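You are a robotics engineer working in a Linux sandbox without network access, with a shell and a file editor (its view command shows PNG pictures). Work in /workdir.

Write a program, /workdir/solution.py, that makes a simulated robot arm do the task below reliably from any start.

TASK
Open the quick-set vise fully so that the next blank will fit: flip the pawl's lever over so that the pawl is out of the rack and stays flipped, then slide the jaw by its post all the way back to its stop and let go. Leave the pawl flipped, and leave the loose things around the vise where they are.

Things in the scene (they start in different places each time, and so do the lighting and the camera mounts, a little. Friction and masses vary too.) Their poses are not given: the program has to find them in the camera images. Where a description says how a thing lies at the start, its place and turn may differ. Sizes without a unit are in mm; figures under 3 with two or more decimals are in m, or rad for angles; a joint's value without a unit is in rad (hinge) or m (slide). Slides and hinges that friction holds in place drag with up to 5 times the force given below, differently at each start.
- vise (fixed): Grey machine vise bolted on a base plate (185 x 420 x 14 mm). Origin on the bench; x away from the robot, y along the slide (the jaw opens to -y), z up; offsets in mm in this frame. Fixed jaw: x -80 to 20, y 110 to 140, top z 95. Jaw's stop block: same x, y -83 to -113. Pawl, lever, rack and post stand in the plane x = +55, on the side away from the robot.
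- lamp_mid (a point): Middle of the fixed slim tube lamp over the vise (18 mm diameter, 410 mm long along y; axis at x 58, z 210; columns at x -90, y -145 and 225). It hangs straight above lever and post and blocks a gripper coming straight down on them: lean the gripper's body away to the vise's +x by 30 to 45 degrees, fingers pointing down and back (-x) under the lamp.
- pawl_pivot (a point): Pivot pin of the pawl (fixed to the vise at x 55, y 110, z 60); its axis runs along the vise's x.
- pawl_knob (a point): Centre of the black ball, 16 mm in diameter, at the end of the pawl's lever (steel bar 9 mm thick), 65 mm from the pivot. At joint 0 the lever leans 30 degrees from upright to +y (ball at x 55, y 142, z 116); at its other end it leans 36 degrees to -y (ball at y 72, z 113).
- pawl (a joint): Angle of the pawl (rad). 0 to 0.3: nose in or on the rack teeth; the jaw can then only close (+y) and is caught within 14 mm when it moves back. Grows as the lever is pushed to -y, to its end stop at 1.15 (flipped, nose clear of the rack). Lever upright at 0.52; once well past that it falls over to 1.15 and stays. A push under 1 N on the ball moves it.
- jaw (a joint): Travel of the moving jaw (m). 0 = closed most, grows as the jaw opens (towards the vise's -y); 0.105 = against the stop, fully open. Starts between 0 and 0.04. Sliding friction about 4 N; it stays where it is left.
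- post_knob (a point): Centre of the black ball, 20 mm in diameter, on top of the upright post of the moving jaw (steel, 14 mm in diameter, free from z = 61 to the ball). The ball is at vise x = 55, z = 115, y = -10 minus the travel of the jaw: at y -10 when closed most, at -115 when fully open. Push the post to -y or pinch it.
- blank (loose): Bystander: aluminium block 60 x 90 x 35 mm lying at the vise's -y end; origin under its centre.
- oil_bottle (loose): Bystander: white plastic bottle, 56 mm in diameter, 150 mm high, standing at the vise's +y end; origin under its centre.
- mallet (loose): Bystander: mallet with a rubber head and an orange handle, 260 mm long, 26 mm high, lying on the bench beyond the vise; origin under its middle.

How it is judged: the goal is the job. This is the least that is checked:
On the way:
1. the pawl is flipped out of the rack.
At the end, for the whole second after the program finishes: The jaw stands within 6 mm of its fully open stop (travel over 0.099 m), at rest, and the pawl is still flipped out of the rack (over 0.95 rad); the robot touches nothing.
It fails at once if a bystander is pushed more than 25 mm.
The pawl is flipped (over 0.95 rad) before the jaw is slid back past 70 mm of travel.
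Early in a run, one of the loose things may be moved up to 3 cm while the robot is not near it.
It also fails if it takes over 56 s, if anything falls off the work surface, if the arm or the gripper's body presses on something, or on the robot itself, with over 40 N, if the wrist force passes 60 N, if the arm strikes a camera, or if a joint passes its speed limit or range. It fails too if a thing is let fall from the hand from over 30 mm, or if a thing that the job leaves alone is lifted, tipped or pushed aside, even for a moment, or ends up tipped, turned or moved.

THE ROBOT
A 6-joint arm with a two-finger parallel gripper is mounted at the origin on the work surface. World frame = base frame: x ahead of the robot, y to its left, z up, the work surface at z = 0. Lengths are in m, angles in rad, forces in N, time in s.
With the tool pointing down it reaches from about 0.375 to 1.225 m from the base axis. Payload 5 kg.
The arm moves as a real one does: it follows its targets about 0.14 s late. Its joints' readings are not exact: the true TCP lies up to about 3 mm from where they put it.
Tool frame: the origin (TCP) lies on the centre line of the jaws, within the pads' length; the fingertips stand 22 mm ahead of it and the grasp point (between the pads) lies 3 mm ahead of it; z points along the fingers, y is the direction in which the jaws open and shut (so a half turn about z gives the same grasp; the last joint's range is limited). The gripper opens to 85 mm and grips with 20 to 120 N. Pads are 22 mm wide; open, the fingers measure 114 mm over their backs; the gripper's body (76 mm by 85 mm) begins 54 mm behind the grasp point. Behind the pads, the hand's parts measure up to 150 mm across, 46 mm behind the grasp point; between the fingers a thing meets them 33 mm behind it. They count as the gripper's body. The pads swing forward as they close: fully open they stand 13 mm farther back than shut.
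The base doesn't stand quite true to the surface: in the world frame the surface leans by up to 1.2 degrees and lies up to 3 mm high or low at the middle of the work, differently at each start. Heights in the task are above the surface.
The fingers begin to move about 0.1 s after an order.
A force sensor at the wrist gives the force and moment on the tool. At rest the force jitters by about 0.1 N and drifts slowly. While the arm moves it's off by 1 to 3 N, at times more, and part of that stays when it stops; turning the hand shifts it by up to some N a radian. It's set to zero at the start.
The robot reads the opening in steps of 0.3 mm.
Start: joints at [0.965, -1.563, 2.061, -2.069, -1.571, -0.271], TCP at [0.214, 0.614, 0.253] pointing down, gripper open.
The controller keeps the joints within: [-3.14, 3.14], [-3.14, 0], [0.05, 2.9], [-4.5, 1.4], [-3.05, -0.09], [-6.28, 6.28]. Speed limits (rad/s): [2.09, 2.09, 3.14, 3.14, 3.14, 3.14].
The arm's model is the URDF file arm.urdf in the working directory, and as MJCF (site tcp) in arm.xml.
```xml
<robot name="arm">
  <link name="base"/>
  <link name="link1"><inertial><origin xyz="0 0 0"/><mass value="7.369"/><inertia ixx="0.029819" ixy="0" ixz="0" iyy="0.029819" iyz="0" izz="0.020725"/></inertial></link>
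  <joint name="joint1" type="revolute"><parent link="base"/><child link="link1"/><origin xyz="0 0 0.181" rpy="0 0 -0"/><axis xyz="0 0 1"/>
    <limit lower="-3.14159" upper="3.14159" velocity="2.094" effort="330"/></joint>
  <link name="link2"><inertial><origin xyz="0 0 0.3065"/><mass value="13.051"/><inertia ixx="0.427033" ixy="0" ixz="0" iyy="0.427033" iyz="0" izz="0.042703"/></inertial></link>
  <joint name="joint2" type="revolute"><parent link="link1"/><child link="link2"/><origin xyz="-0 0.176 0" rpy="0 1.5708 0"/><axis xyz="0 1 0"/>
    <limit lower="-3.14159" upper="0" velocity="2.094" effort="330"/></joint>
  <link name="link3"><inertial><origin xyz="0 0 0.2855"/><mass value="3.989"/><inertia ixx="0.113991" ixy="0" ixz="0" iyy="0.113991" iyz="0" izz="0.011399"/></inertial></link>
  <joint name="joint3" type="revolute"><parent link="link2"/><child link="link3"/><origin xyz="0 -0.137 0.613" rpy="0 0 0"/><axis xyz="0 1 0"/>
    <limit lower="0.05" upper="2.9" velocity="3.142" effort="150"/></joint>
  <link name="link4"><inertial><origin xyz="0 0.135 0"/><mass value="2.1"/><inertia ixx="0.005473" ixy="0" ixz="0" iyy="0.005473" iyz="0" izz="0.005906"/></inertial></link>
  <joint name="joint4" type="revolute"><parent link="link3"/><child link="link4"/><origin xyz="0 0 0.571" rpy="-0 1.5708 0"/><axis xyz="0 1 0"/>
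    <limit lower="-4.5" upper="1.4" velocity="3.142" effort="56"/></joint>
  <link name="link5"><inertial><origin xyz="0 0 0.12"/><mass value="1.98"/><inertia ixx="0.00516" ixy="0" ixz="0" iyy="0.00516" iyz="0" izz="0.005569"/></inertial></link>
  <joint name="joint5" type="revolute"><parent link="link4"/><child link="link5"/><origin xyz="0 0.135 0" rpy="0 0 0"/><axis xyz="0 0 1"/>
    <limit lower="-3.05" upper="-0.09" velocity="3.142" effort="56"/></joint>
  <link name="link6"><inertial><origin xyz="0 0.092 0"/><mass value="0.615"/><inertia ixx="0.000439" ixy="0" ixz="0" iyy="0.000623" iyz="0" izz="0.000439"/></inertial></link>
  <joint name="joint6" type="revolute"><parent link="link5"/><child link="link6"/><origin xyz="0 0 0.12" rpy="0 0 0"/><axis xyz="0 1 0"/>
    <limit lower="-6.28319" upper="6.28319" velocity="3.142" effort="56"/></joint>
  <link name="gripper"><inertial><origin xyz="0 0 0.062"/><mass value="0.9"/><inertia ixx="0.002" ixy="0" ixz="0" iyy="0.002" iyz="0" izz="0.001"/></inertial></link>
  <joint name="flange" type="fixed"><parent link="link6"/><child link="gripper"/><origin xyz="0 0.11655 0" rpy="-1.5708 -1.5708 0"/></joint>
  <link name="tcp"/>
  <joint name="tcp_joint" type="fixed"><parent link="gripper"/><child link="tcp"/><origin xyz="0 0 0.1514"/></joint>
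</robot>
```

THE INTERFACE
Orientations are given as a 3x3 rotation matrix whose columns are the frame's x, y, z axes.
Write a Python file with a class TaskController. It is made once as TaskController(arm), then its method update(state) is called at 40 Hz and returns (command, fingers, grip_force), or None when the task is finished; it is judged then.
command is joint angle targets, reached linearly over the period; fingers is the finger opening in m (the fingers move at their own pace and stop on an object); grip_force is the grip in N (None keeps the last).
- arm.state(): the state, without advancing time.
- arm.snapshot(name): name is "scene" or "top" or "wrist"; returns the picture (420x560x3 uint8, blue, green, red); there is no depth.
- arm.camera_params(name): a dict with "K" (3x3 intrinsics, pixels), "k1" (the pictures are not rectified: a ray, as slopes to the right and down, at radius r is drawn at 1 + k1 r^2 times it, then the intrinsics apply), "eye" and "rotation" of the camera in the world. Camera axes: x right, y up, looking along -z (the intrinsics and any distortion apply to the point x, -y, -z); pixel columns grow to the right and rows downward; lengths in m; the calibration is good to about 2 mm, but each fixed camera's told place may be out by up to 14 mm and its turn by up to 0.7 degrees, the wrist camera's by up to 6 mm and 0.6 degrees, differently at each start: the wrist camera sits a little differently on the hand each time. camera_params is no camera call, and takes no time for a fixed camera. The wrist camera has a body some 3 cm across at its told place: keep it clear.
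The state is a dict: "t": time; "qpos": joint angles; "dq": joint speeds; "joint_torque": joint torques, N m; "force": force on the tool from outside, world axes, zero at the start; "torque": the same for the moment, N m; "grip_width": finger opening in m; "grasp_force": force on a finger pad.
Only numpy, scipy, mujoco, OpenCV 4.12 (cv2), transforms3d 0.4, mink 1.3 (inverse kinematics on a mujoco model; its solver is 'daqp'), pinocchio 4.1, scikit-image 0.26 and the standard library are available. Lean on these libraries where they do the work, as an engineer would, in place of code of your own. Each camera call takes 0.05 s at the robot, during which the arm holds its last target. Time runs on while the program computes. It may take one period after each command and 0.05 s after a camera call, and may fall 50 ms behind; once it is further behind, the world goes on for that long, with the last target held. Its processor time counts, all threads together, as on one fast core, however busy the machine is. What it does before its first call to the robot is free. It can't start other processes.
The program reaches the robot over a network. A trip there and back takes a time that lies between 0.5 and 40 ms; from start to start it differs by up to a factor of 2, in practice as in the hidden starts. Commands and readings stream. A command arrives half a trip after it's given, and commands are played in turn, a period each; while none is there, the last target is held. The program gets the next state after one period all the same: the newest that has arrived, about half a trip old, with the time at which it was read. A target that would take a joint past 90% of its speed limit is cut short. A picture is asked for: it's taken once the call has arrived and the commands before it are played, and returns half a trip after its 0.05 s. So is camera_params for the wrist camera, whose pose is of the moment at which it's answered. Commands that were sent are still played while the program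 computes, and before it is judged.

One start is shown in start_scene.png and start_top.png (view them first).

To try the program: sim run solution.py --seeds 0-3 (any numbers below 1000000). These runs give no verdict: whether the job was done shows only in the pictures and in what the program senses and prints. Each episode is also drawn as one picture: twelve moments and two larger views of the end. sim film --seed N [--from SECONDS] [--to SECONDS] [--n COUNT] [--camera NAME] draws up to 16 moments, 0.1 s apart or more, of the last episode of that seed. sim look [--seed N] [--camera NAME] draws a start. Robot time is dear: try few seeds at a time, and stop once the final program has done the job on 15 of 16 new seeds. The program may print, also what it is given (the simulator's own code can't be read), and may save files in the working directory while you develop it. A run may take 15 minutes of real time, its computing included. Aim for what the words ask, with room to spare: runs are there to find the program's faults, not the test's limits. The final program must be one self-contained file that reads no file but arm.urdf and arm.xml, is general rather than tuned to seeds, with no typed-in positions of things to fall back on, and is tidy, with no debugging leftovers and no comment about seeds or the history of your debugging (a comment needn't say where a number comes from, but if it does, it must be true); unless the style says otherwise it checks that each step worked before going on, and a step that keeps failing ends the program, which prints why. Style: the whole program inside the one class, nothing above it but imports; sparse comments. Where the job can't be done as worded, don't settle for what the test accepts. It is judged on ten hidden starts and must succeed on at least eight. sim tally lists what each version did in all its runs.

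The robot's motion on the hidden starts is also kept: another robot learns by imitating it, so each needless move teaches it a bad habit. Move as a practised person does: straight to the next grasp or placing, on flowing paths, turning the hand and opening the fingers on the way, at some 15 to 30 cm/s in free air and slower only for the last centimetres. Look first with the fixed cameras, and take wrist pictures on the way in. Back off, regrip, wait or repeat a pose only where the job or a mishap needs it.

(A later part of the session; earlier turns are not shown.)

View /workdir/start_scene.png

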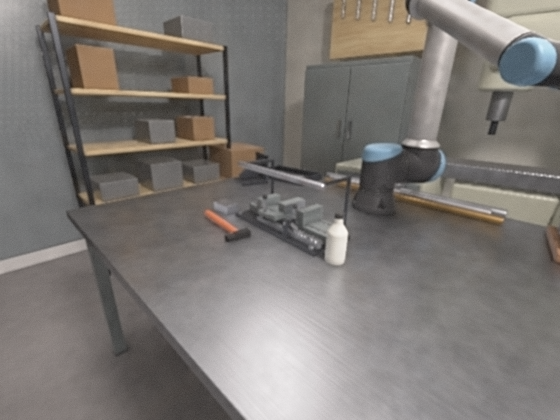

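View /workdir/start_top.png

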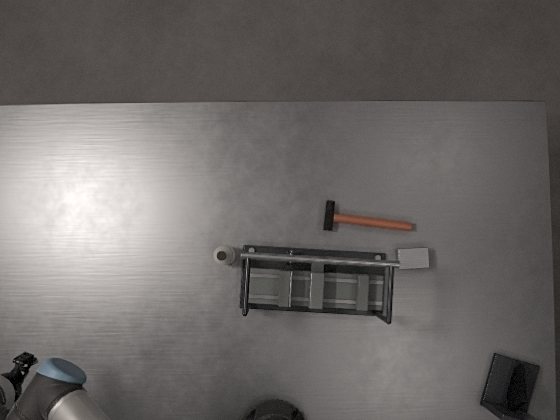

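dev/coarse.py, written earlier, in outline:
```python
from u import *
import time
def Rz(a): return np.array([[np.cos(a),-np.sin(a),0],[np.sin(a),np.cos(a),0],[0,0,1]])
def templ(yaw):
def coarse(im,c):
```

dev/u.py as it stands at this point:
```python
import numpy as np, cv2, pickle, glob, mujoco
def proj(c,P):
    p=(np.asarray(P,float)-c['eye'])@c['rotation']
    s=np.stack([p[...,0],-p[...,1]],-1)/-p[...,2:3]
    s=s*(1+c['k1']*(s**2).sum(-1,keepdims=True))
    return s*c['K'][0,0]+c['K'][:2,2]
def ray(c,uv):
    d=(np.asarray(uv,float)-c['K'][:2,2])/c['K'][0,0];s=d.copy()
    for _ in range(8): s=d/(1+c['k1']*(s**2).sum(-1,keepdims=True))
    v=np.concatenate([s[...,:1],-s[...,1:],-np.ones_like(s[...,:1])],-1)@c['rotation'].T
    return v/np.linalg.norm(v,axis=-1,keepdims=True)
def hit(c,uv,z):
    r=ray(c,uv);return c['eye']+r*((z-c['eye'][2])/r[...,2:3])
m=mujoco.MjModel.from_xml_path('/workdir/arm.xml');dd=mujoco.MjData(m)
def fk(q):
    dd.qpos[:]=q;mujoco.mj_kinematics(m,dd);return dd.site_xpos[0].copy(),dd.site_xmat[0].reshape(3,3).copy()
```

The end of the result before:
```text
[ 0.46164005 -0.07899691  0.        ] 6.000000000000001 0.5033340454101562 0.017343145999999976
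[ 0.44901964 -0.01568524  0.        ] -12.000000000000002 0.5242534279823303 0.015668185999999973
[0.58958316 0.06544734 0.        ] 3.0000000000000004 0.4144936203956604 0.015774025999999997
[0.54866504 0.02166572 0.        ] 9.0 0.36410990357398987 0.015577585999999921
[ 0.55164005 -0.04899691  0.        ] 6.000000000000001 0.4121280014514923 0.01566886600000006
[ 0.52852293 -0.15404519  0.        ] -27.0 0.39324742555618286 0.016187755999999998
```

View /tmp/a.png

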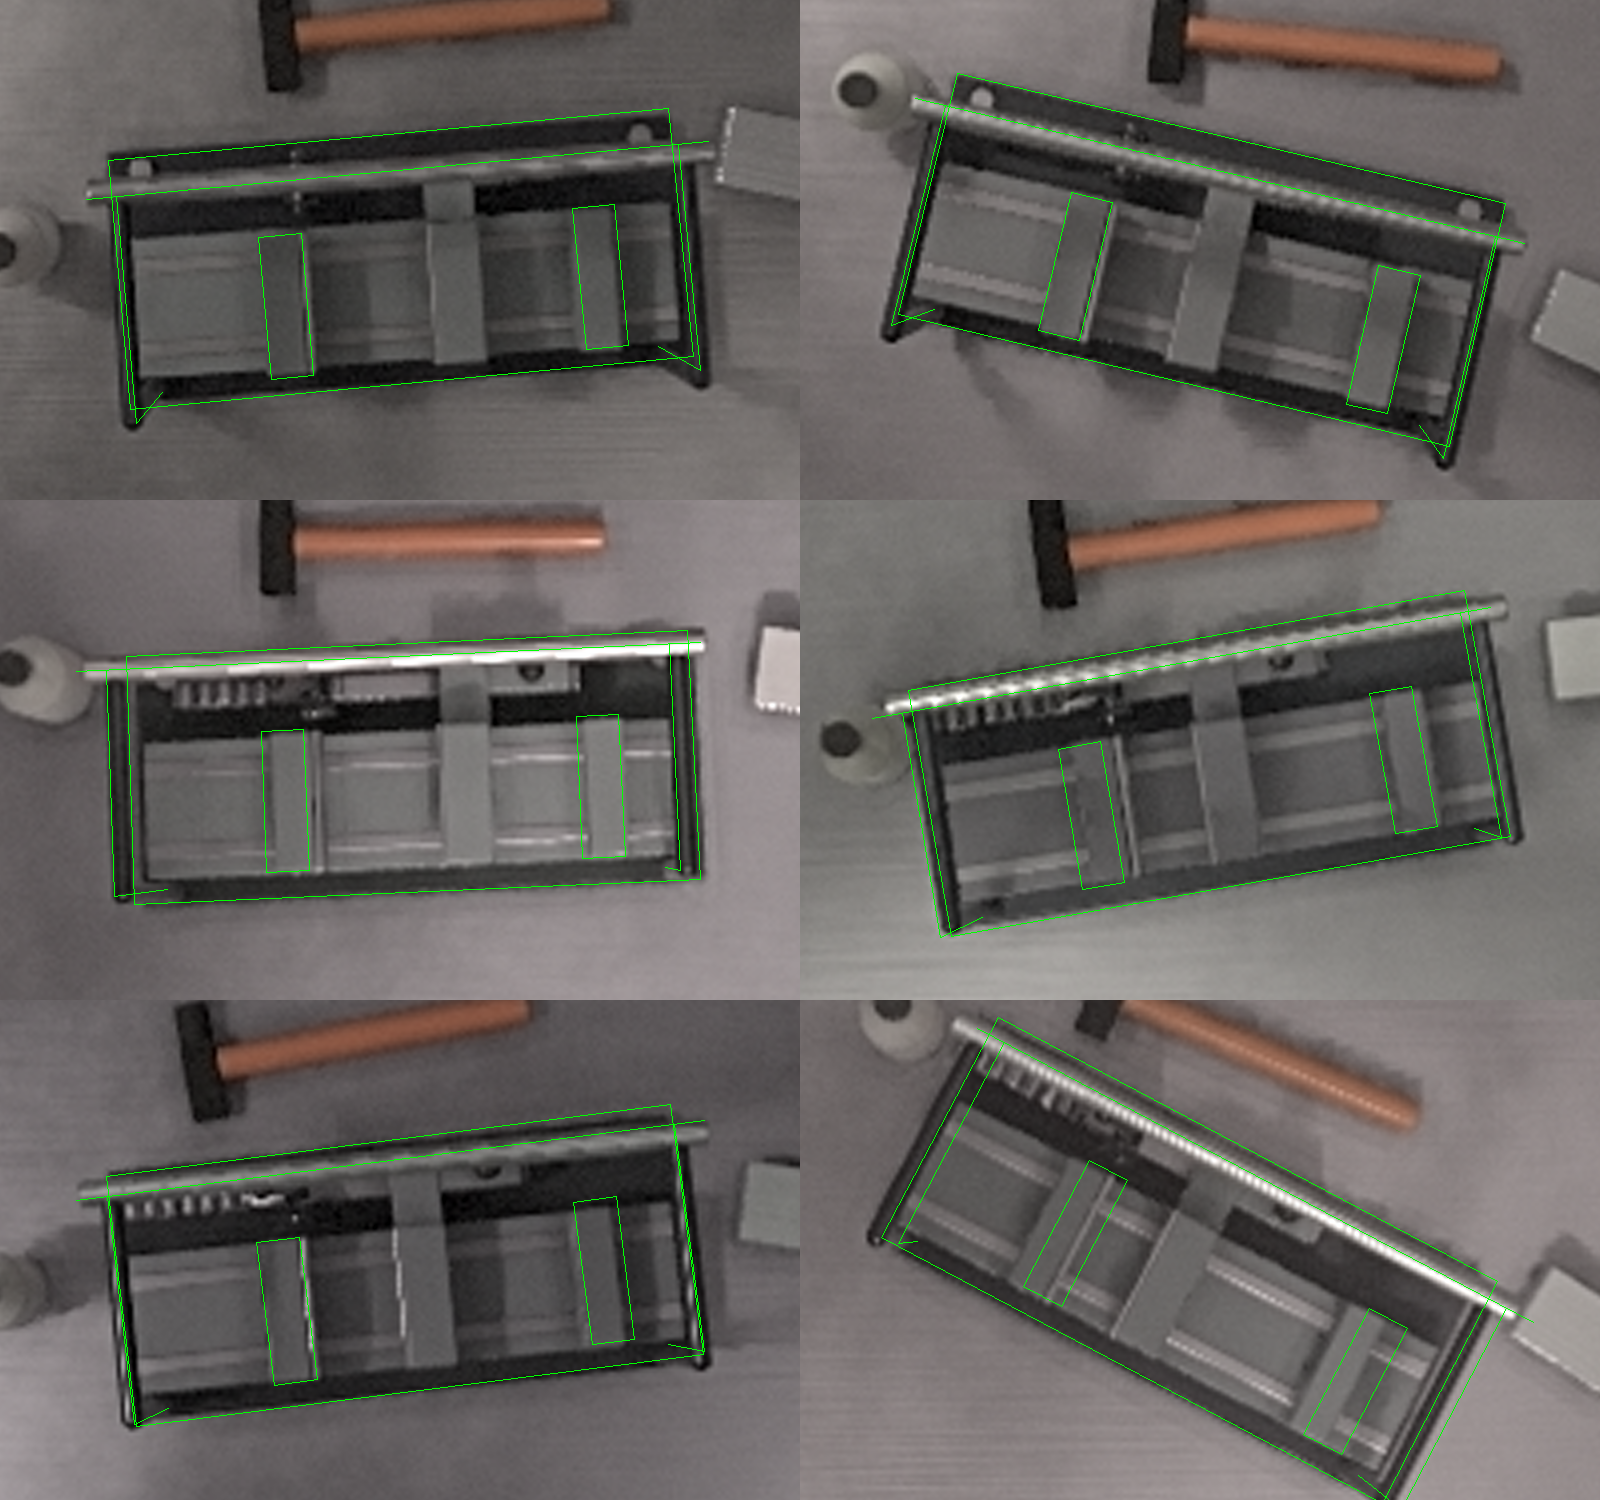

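```bash
cd /workdir/dev; cat > survey.py <<'E'
import sys; sys.path.insert(0,'/workdir/dev')
from coarse import *
import mink
from scipy.spatial.transform import Rotation as Rot
class TaskController:
    def __init__(s, arm):
        s.arm=arm; s.cfg=mink.Configuration(m); s.task=mink.FrameTask('tcp','site',1.0,0.5)
        s.st=arm.state(); s.g=s.run(); s.log=[]
    def update(s,st):
        s.st=st; return next(s.g,None)
    def ik(s,p,R):
        s.task.set_target(mink.SE3.from_rotation_and_translation(mink.SO3.from_matrix(R),p))
        for _ in range(2): s.cfg.integrate_inplace(mink.solve_ik(s.cfg,[s.task],1.0,'daqp',1e-8),1.0)
        s.p,s.R=p,R
        return s.cfg.q.copy(),0.0,40
    def move(s,p,R,T,via=None):
        p0,R0=s.p,s.R; rv=Rot.from_matrix(R@R0.T).as_rotvec(); via=(p+p0)/2 if via is None else via
        n=int(T*40)
        for i in range(1,n+1):
            u=i/n;u=u**3*(10-15*u+6*u*u)
            yield s.ik((1-u)**2*p0+2*u*(1-u)*via+u*u*p,Rot.from_rotvec(rv*u).as_matrix()@R0)
    def run(s):
        d={n:(s.arm.snapshot(n),s.arm.camera_params(n)) for n in ('top','scene','wrist')}; d['state']=s.st
        o,a,v=coarse(*d['top']); V=Rz(a); d['o']=o; d['a']=a; d['views']=[]
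        s.cfg.update(s.st['qpos']); s.p,s.R=fk(s.st['qpos'])
        L=np.radians(45); R=V@np.array([[np.cos(L),0,-np.sin(L)],[0,-1,0],[-np.sin(L),0,-np.cos(L)]])
        W=lambda *p:o+V@np.array(p)/1000
        for k,p in enumerate([(170,170,230),(130,165,170),(130,40,170),(130,-90,170)]):
            if k==0: yield from s.move(W(*p),R,3.2,W(150,450,340))
            else: yield from s.move(W(*p),R,1.0)
            for _ in range(12): yield s.ik(s.p,s.R)
            d['views'].append((s.arm.snapshot('wrist'),s.arm.camera_params('wrist'),s.st))
            print(s.st['t'],s.st['qpos'].round(2),s.st['force'].round(1),s.st['grip_width'],fk(s.st['qpos'])[0]-s.p)
        pickle.dump(d,open(f'/workdir/data/s_{time.time():.3f}.pkl','wb'))
E
cd ..; sim run dev/survey.py --seeds 1,3,6 || sim run dev/survey.py --seeds 1-3; cd dev; python3 -c "
from u import *
D=[pickle.load(open(f,'rb')) for f in sorted(glob.glob('../data/s_*'))]
cv2.imwrite('/tmp/a.png',np.hstack([np.vstack([v[0] for v in d['views']]) for d in D]))"
```

View /tmp/a.png

```text
seed 1: ran (9.35 s)
  peaks (forces smoothed over 0.04 s; joint_speed as a share of its limit): {'wrist_N': 1.02, 'joint_speed': 0.24}
  printed:
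    3.7333 [ 0.08 -1.09  1.49 -1.18 -1.62 -0.05] [ 0.   0.4 -0.1] 0.0 [-2.14430375e-06  1.31244523e-05  8.46922173e-07]
    5.1333 [ 0.07 -1.11  1.63 -1.31 -1.63 -0.06] [0.1 0.2 0.3] 0.0 [2.09367487e-05 9.42782300e-06 4.67482105e-05]
    6.5417 [-0.07 -1.12  1.65 -1.33 -1.73 -0.16] [-0.1  0.3  0.1] 0.0 [-1.10447009e-05  8.86871796e-05 -1.37322039e-06]
    7.9417 [-0.22 -1.1   1.62 -1.35 -1.83 -0.27] [0.  0.  0.3] 0.0 [-1.50093267e-05  9.30654497e-05 -9.11141102e-06]
seed 3: ran (9.25 s)
  peaks (forces smoothed over 0.04 s; joint_speed as a share of its limit): {'wrist_N': 1.01, 'joint_speed': 0.3}
  printed:
    3.7083 [-0.12 -1.2   1.65 -1.24 -1.51  0.06] [-0.2 -0.2 -0.4] 0.0 [4.48543421e-06 1.42987870e-05 4.28465602e-06]
    5.0917 [-0.12 -1.21  1.78 -1.36 -1.51  0.06] [ 0.  -0.5 -0.4] 0.0 [1.85756942e-05 7.64878152e-08 4.31260044e-05]
    6.475 [-0.28 -1.25  1.84 -1.38 -1.62 -0.05] [-0.2 -0.3 -0.3] 0.0 [ 2.53121148e-05  8.20446308e-05 -1.72871585e-06]
    7.8583 [-0.46 -1.26  1.87 -1.4  -1.74 -0.18] [-0.2 -0.3 -0.4] 0.0 [ 2.25110699e-05  8.28632327e-05 -4.32588056e-07]
seed 6: ran (9.38 s)
  peaks (forces smoothed over 0.04 s; joint_speed as a share of its limit): {'wrist_N': 1.23, 'joint_speed': 0.42}
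  printed:
    3.75 [-0.36 -1.05  1.42 -1.16 -1.49  0.08] [ 0.  -0.7 -0.4] 0.0 [5.29335589e-06 8.11504181e-06 2.18362988e-06]
    5.1583 [-0.36 -1.06  1.56 -1.29 -1.49  0.08] [-0.2 -0.7 -0.3] 0.0 [ 2.15670614e-05 -3.50312535e-06  4.88945310e-05]
    6.5583 [-0.51 -1.11  1.63 -1.31 -1.6  -0.03] [-0.5 -0.7 -0.5] 0.0 [4.73731781e-05 7.42897714e-05 2.73019375e-06]
    7.9667 [-0.66 -1.12  1.66 -1.33 -1.7  -0.13] [-0.  -0.5 -0.1] 0.0 [ 4.81663148e-05  7.87954692e-05 -2.59965153e-07]
seed 1 drawn, picture: /workdir/pics/film_9_1.png
seed 3 drawn, picture: /workdir/pics/film_9_3.png
seed 6 drawn, picture: /workdir/pics/film_9_6.png
3 run
```

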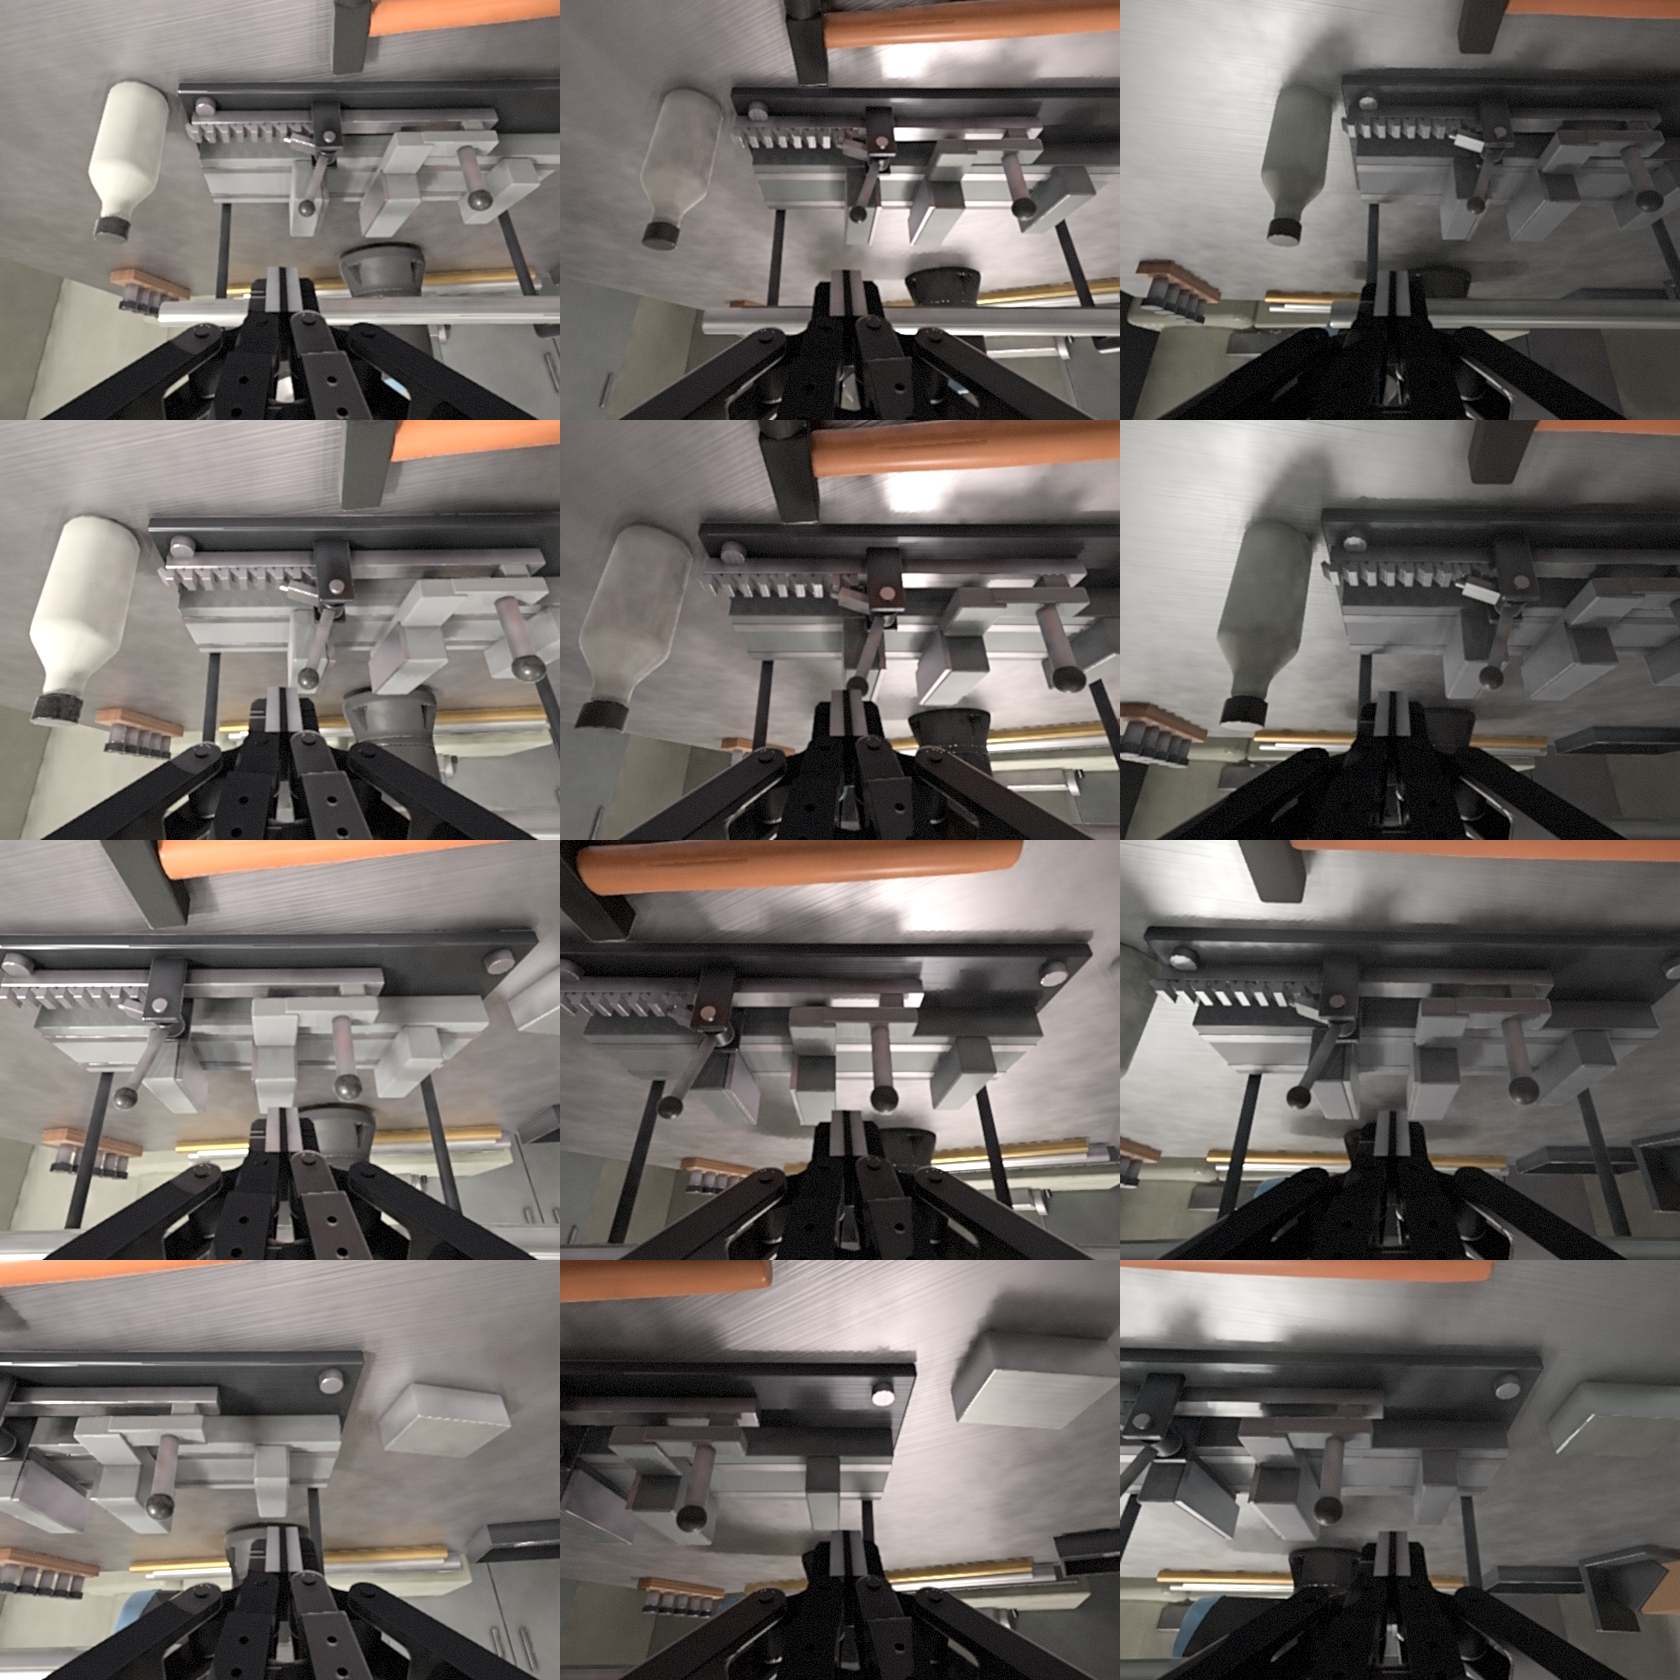

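```bash
cd /workdir/dev; python3 -c "
from u import *
D=[pickle.load(open(f,'rb')) for f in sorted(glob.glob('../data/s_*'))]
for k in range(4):
    im=D[0]['views'][k][0][60:340]
    im=(255*(im/255.)**.75).astype(np.uint8)
    cv2.imwrite(f'/tmp/z{k}.png',cv2.resize(im,None,fx=3,fy=3,interpolation=cv2.INTER_CUBIC))"
```

View /tmp/z0.png

View /tmp/z1.png

View /tmp/z2.png

View /tmp/z3.png

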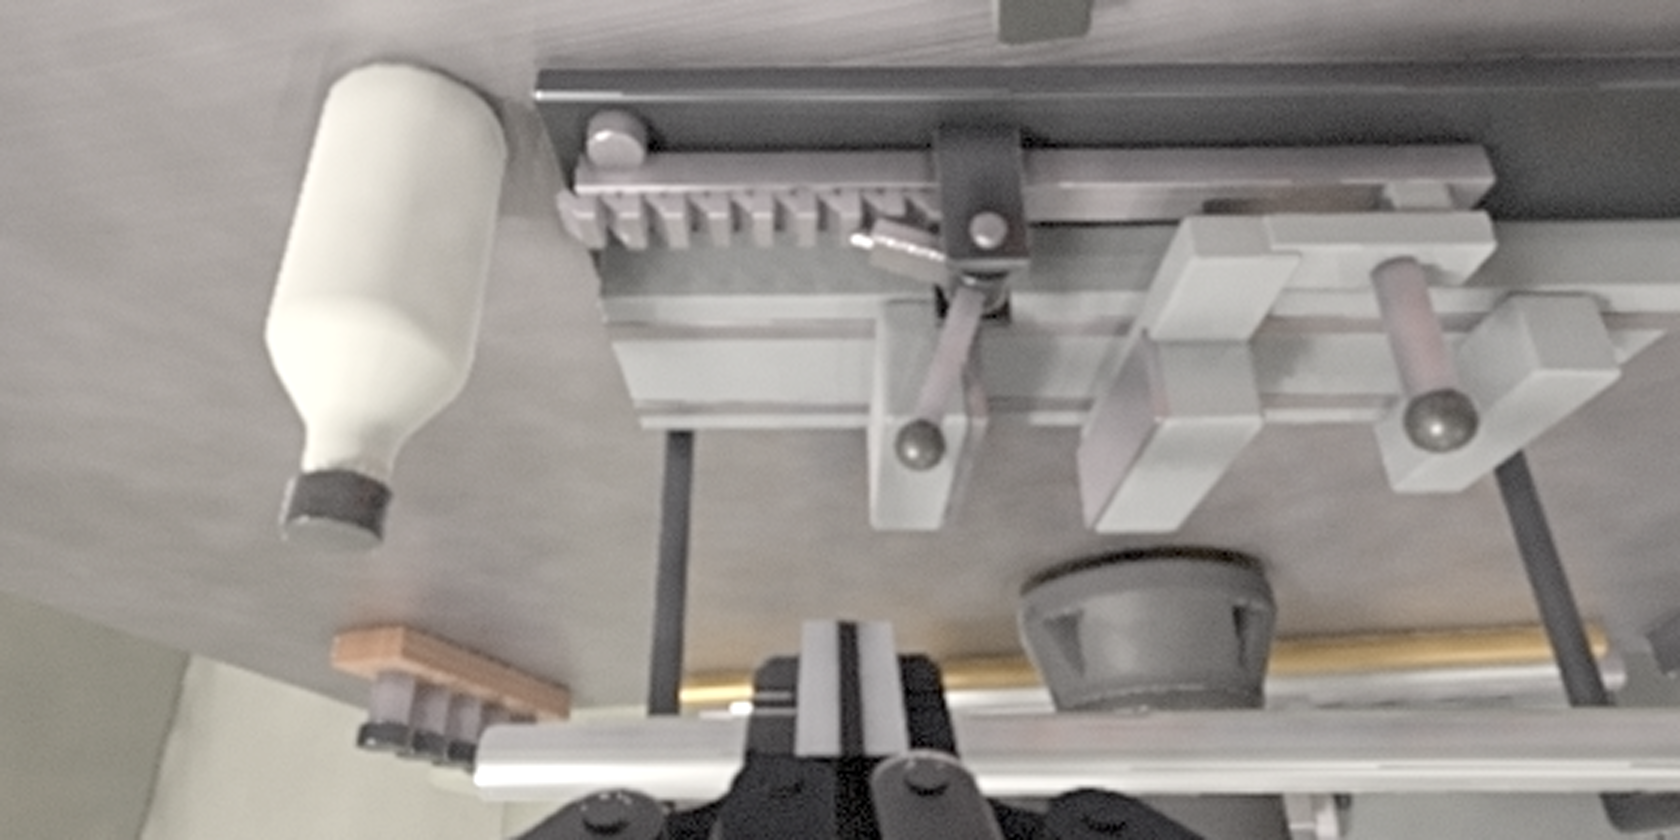

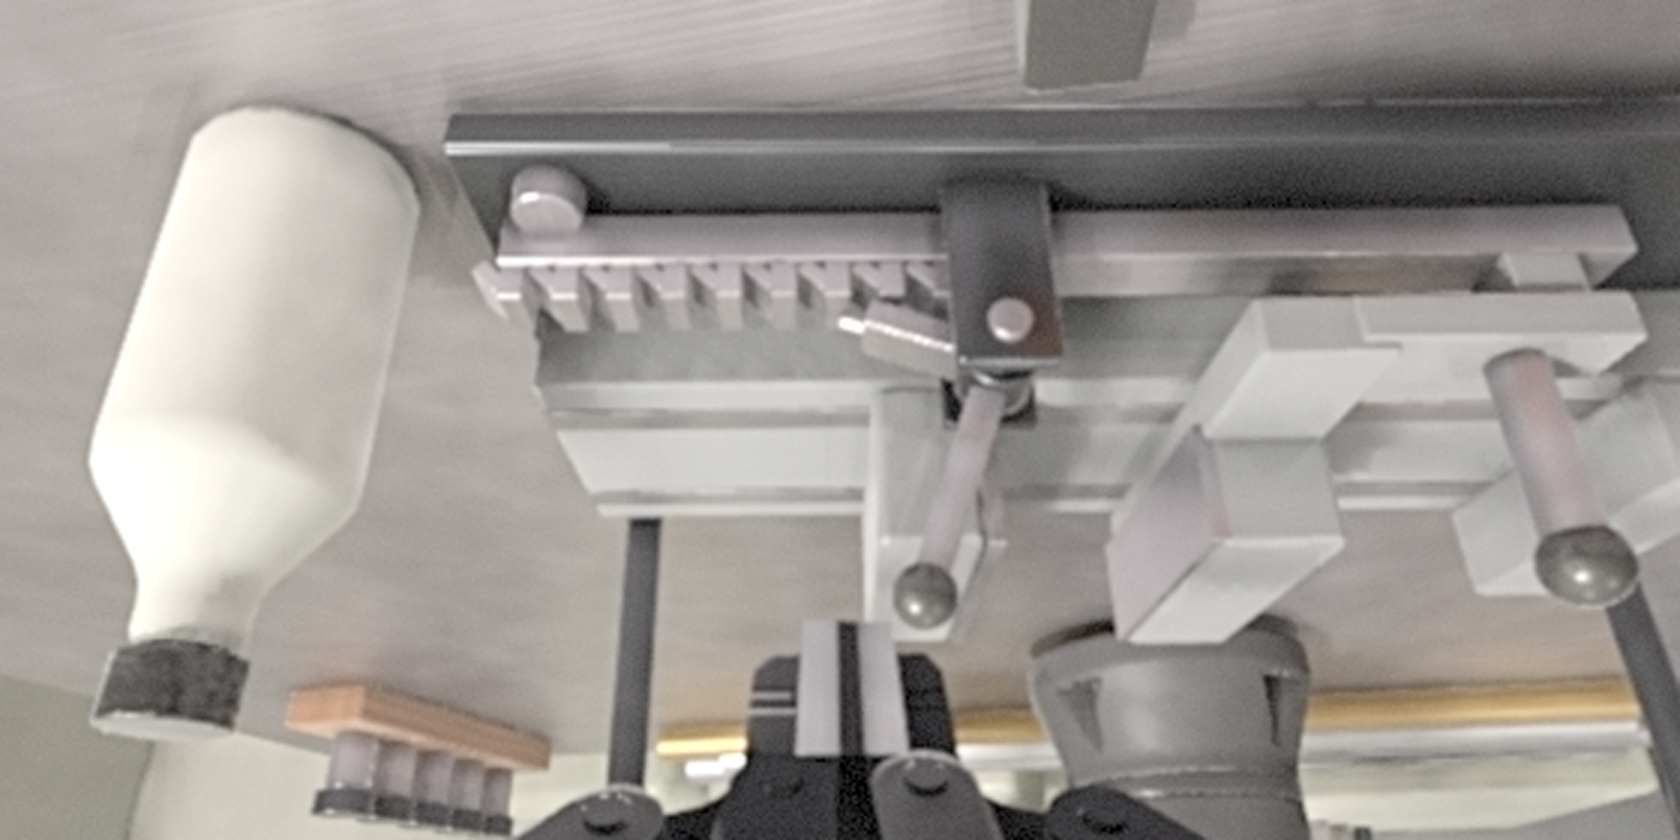

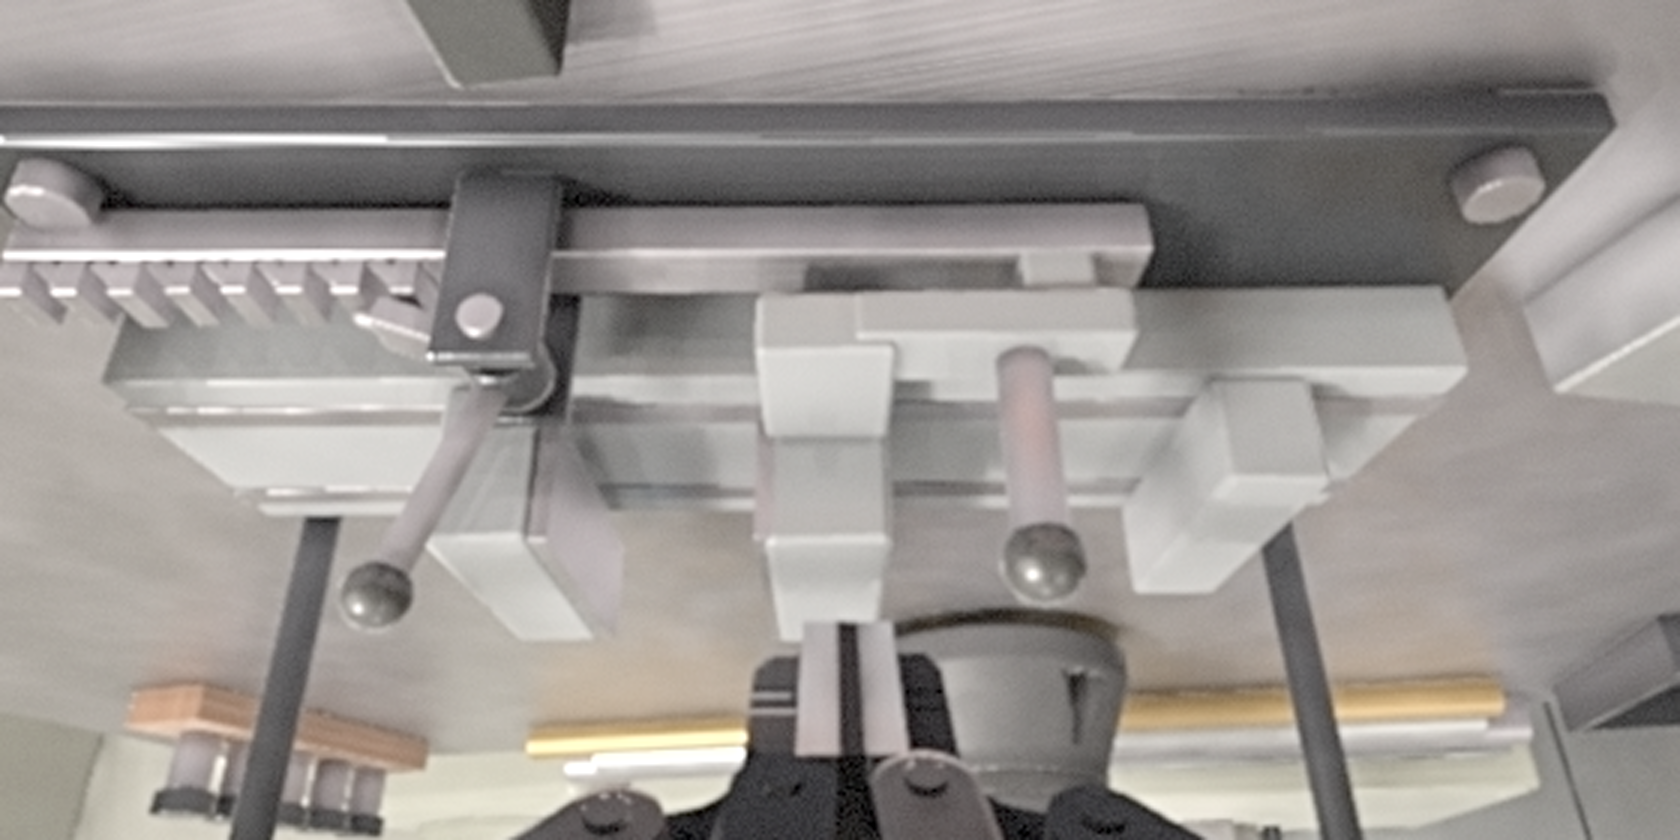

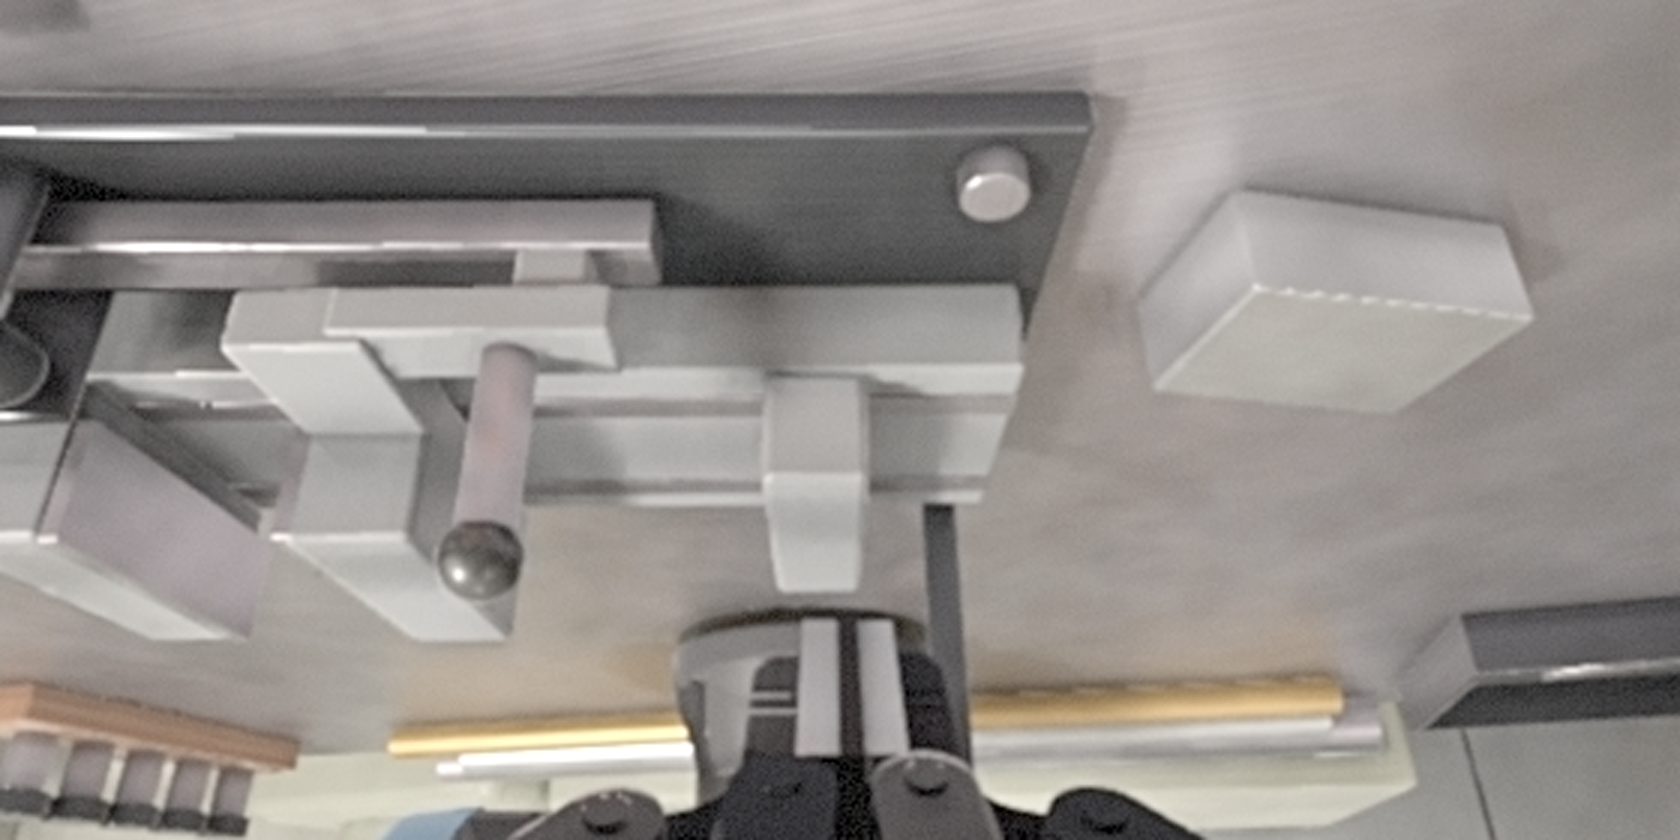

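```bash
cd /workdir/dev; cat > ba.py <<'E'
from u import *
from coarse import Rz
from scipy.optimize import least_squares
from scipy.spatial.transform import Rotation as Rot
np.set_printoptions(precision=1,suppress=True)
d=pickle.load(open(sorted(glob.glob('../data/s_*'))[0],'rb'))
N=None
O=dict(
pl_bp=[(540,70),(451,115),N,N],pl_tp=[(535,97),(445,151),N,N],pl_bm=[N,N,(1604,92),(1088,92)],pl_tm=[N,N,(1615,127),(1095,128)],
pin=[(989,231),(1011,321),(479,316),N],br_tp=[(947,264),(957,360),(428,358),N],br_tm=[(1029,262),(1062,357),(537,357),N],
br_bp=[(935,128),(942,183),(457,174),N],br_bm=[(1020,127),(1047,182),(561,175),N],
pawl=[(920,444),(925,595),(376,596),N],post=[(1441,420),(1586,565),(1044,563),(480,560)],
rk_bm=[(1483,145),(1620,204),(1145,202),(655,200)],rk_tm=[(1495,178),(1636,248),(1154,246),(652,243)],rk_tp=[(575,190),(497,263),(2,255),N],
fj_np=[N,(875,540),(428,540),N],fj_fp=[(870,529),N,(520,640),(152,639)],fj_fm=[(942,529),N,(593,640),(222,639)],fj_nm=[N,N,(527,535),(36,538)],
st_np=[(1536,370),N,(1230,476),(769,476)],st_nm=[(1620,370),N,(1328,475),(864,474)],st_fp=[(1396,491),N,(1135,592),(780,591)],st_fm=[(1455,490),N,(1210,591),(857,590)],st_bp=[N,N,(1212,379),(772,376)],
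bed_bnm=[N,N,(1443,286),(1018,285)],bed_tnm=[N,N,(1467,365),(1023,364)],bed_tfm=[N,N,(1325,503),(982,502)],bed_tnp=[(600,296),(535,385),(104,380),N],bed_tfp=[(642,429),(600,517),(262,514),N],
mj_nm=[(1261,416),(1343,540),(891,538),(412,536)],mj_np=[(1170,417),(1226,540),(775,538),(288,536)],mj_fm=[(1180,531),(1226,642),N,(505,639)],mj_fp=[(1103,532),(1135,642),N,(415,639)],
arm_bp=[(1186,216),(1255,298),(760,294),(236,291)],arm_tp=[(1196,256),(1268,349),(757,346),(222,344)],arm_tm=[(1298,255),(1398,347),(893,345),(358,342)],
sh_bm=[(1485,211),(1630,292),(1131,289),(609,286)],sh_tm=[(1496,245),(1646,335),(1138,331),(605,328)],
bolt_p=[(616,146),(547,210),(46,205),N],bolt_m=[N,N,(1503,196),(995,195)])
A=dict(pin=(N,110,60),pawl=(55,N,N),post=(55,N,115),fj_np=(20,140,95),fj_fp=(-80,140,95),fj_fm=(-80,110,95),fj_nm=(20,110,95),st_np=(20,-83,N),st_nm=(20,-113,N),st_fp=(-80,-83,N),st_fm=(-80,-113,N),pl_bp=(N,N,0),pl_bm=(N,N,0))
names=list(O)
def res(x):
    V=Rz(d['a'])@Rot.from_rotvec(x[3:6]/1000).as_matrix();o=d['o']+x[:3]/1000;r=[x[6:9]/10]
    for n,P in zip(names,x[9:].reshape(-1,3)):
        for v,uv in zip(d['views'],O[n]):
            if uv:
                c=dict(v[1]);c['rotation']=c['rotation']@Rot.from_rotvec(x[6:9]/1000).as_matrix()
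                r.append(proj(c,o+V@P/1000)-((np.array(uv)+.5)/3-.5+[0,60]))
        r.append([(p-a)*1.0 for p,a in zip(P,A.get(n,())) if a is not None])
    return np.concatenate(r)
s=least_squares(res,np.r_[np.zeros(9),np.tile([20,40,60.],len(names))],loss='soft_l1')
print(s.x[:9],np.sqrt(np.mean(s.fun**2)))
for n,P in zip(names,s.x[9:].reshape(-1,3)):print(n,P)
E
python3 ba.py
```

```text
[  3.1  10.9  -2.3   3.8 -21.9   7.3   3.9 -11.3   4.9] 0.4845336228136851
pl_bp [ 79.2 250.2   0. ]
pl_tp [ 81.3 249.2  13.8]
pl_bm [  84.6 -167.5    0.1]
pl_tm [  82.5 -168.6    9.8]
pin [ 75.8 110.2  60.6]
br_tp [ 71.1 122.7  69. ]
br_tm [70.1 97.6 67.8]
br_bp [ 71.8 123.7  15.6]
br_bm [72.9 96.8 16.4]
pawl [ 55.1 131.4 121.9]
post [ 55.5 -21.5 114.8]
rk_bm [ 64.  -55.9  17.2]
rk_tm [ 63.4 -56.2  30.9]
rk_tp [ 62.4 239.1  33.8]
fj_np [ 19.5 139.7  94.8]
fj_fp [-80.4 139.5  94.8]
fj_fm [-79.1 111.6  95.3]
fj_nm [ 20.  109.9  94.7]
st_np [ 19.7 -83.9  76.7]
st_nm [  19.7 -111.8   76.5]
st_fp [-79.5 -84.3  78.2]
st_fm [ -80.2 -112.5   77.4]
st_bp [ 17.4 -85.2  43.9]
bed_bnm [  19.6 -159.9   12.9]
bed_tnm [  20.7 -158.8   41.6]
bed_tfm [ -76.4 -160.2   44.1]
bed_tnp [ 17.2 239.6  44. ]
bed_tfp [-75.4 239.1  48.5]
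mj_nm [17.1 11.7 93.7]
mj_np [19.  43.9 94.4]
mj_fm [-73.7  11.8  97.7]
mj_fp [-74.8  43.7  97.4]
arm_bp [64.9 45.6 46.9]
arm_tp [65.1 45.3 62.2]
arm_tm [64.3 12.9 61.4]
sh_bm [ 66.4 -47.1  46.5]
sh_tm [ 66.  -47.2  58.8]
bolt_p [ 71.3 225.1  24.3]
bolt_m [  71.2 -144.4   21.6]
```

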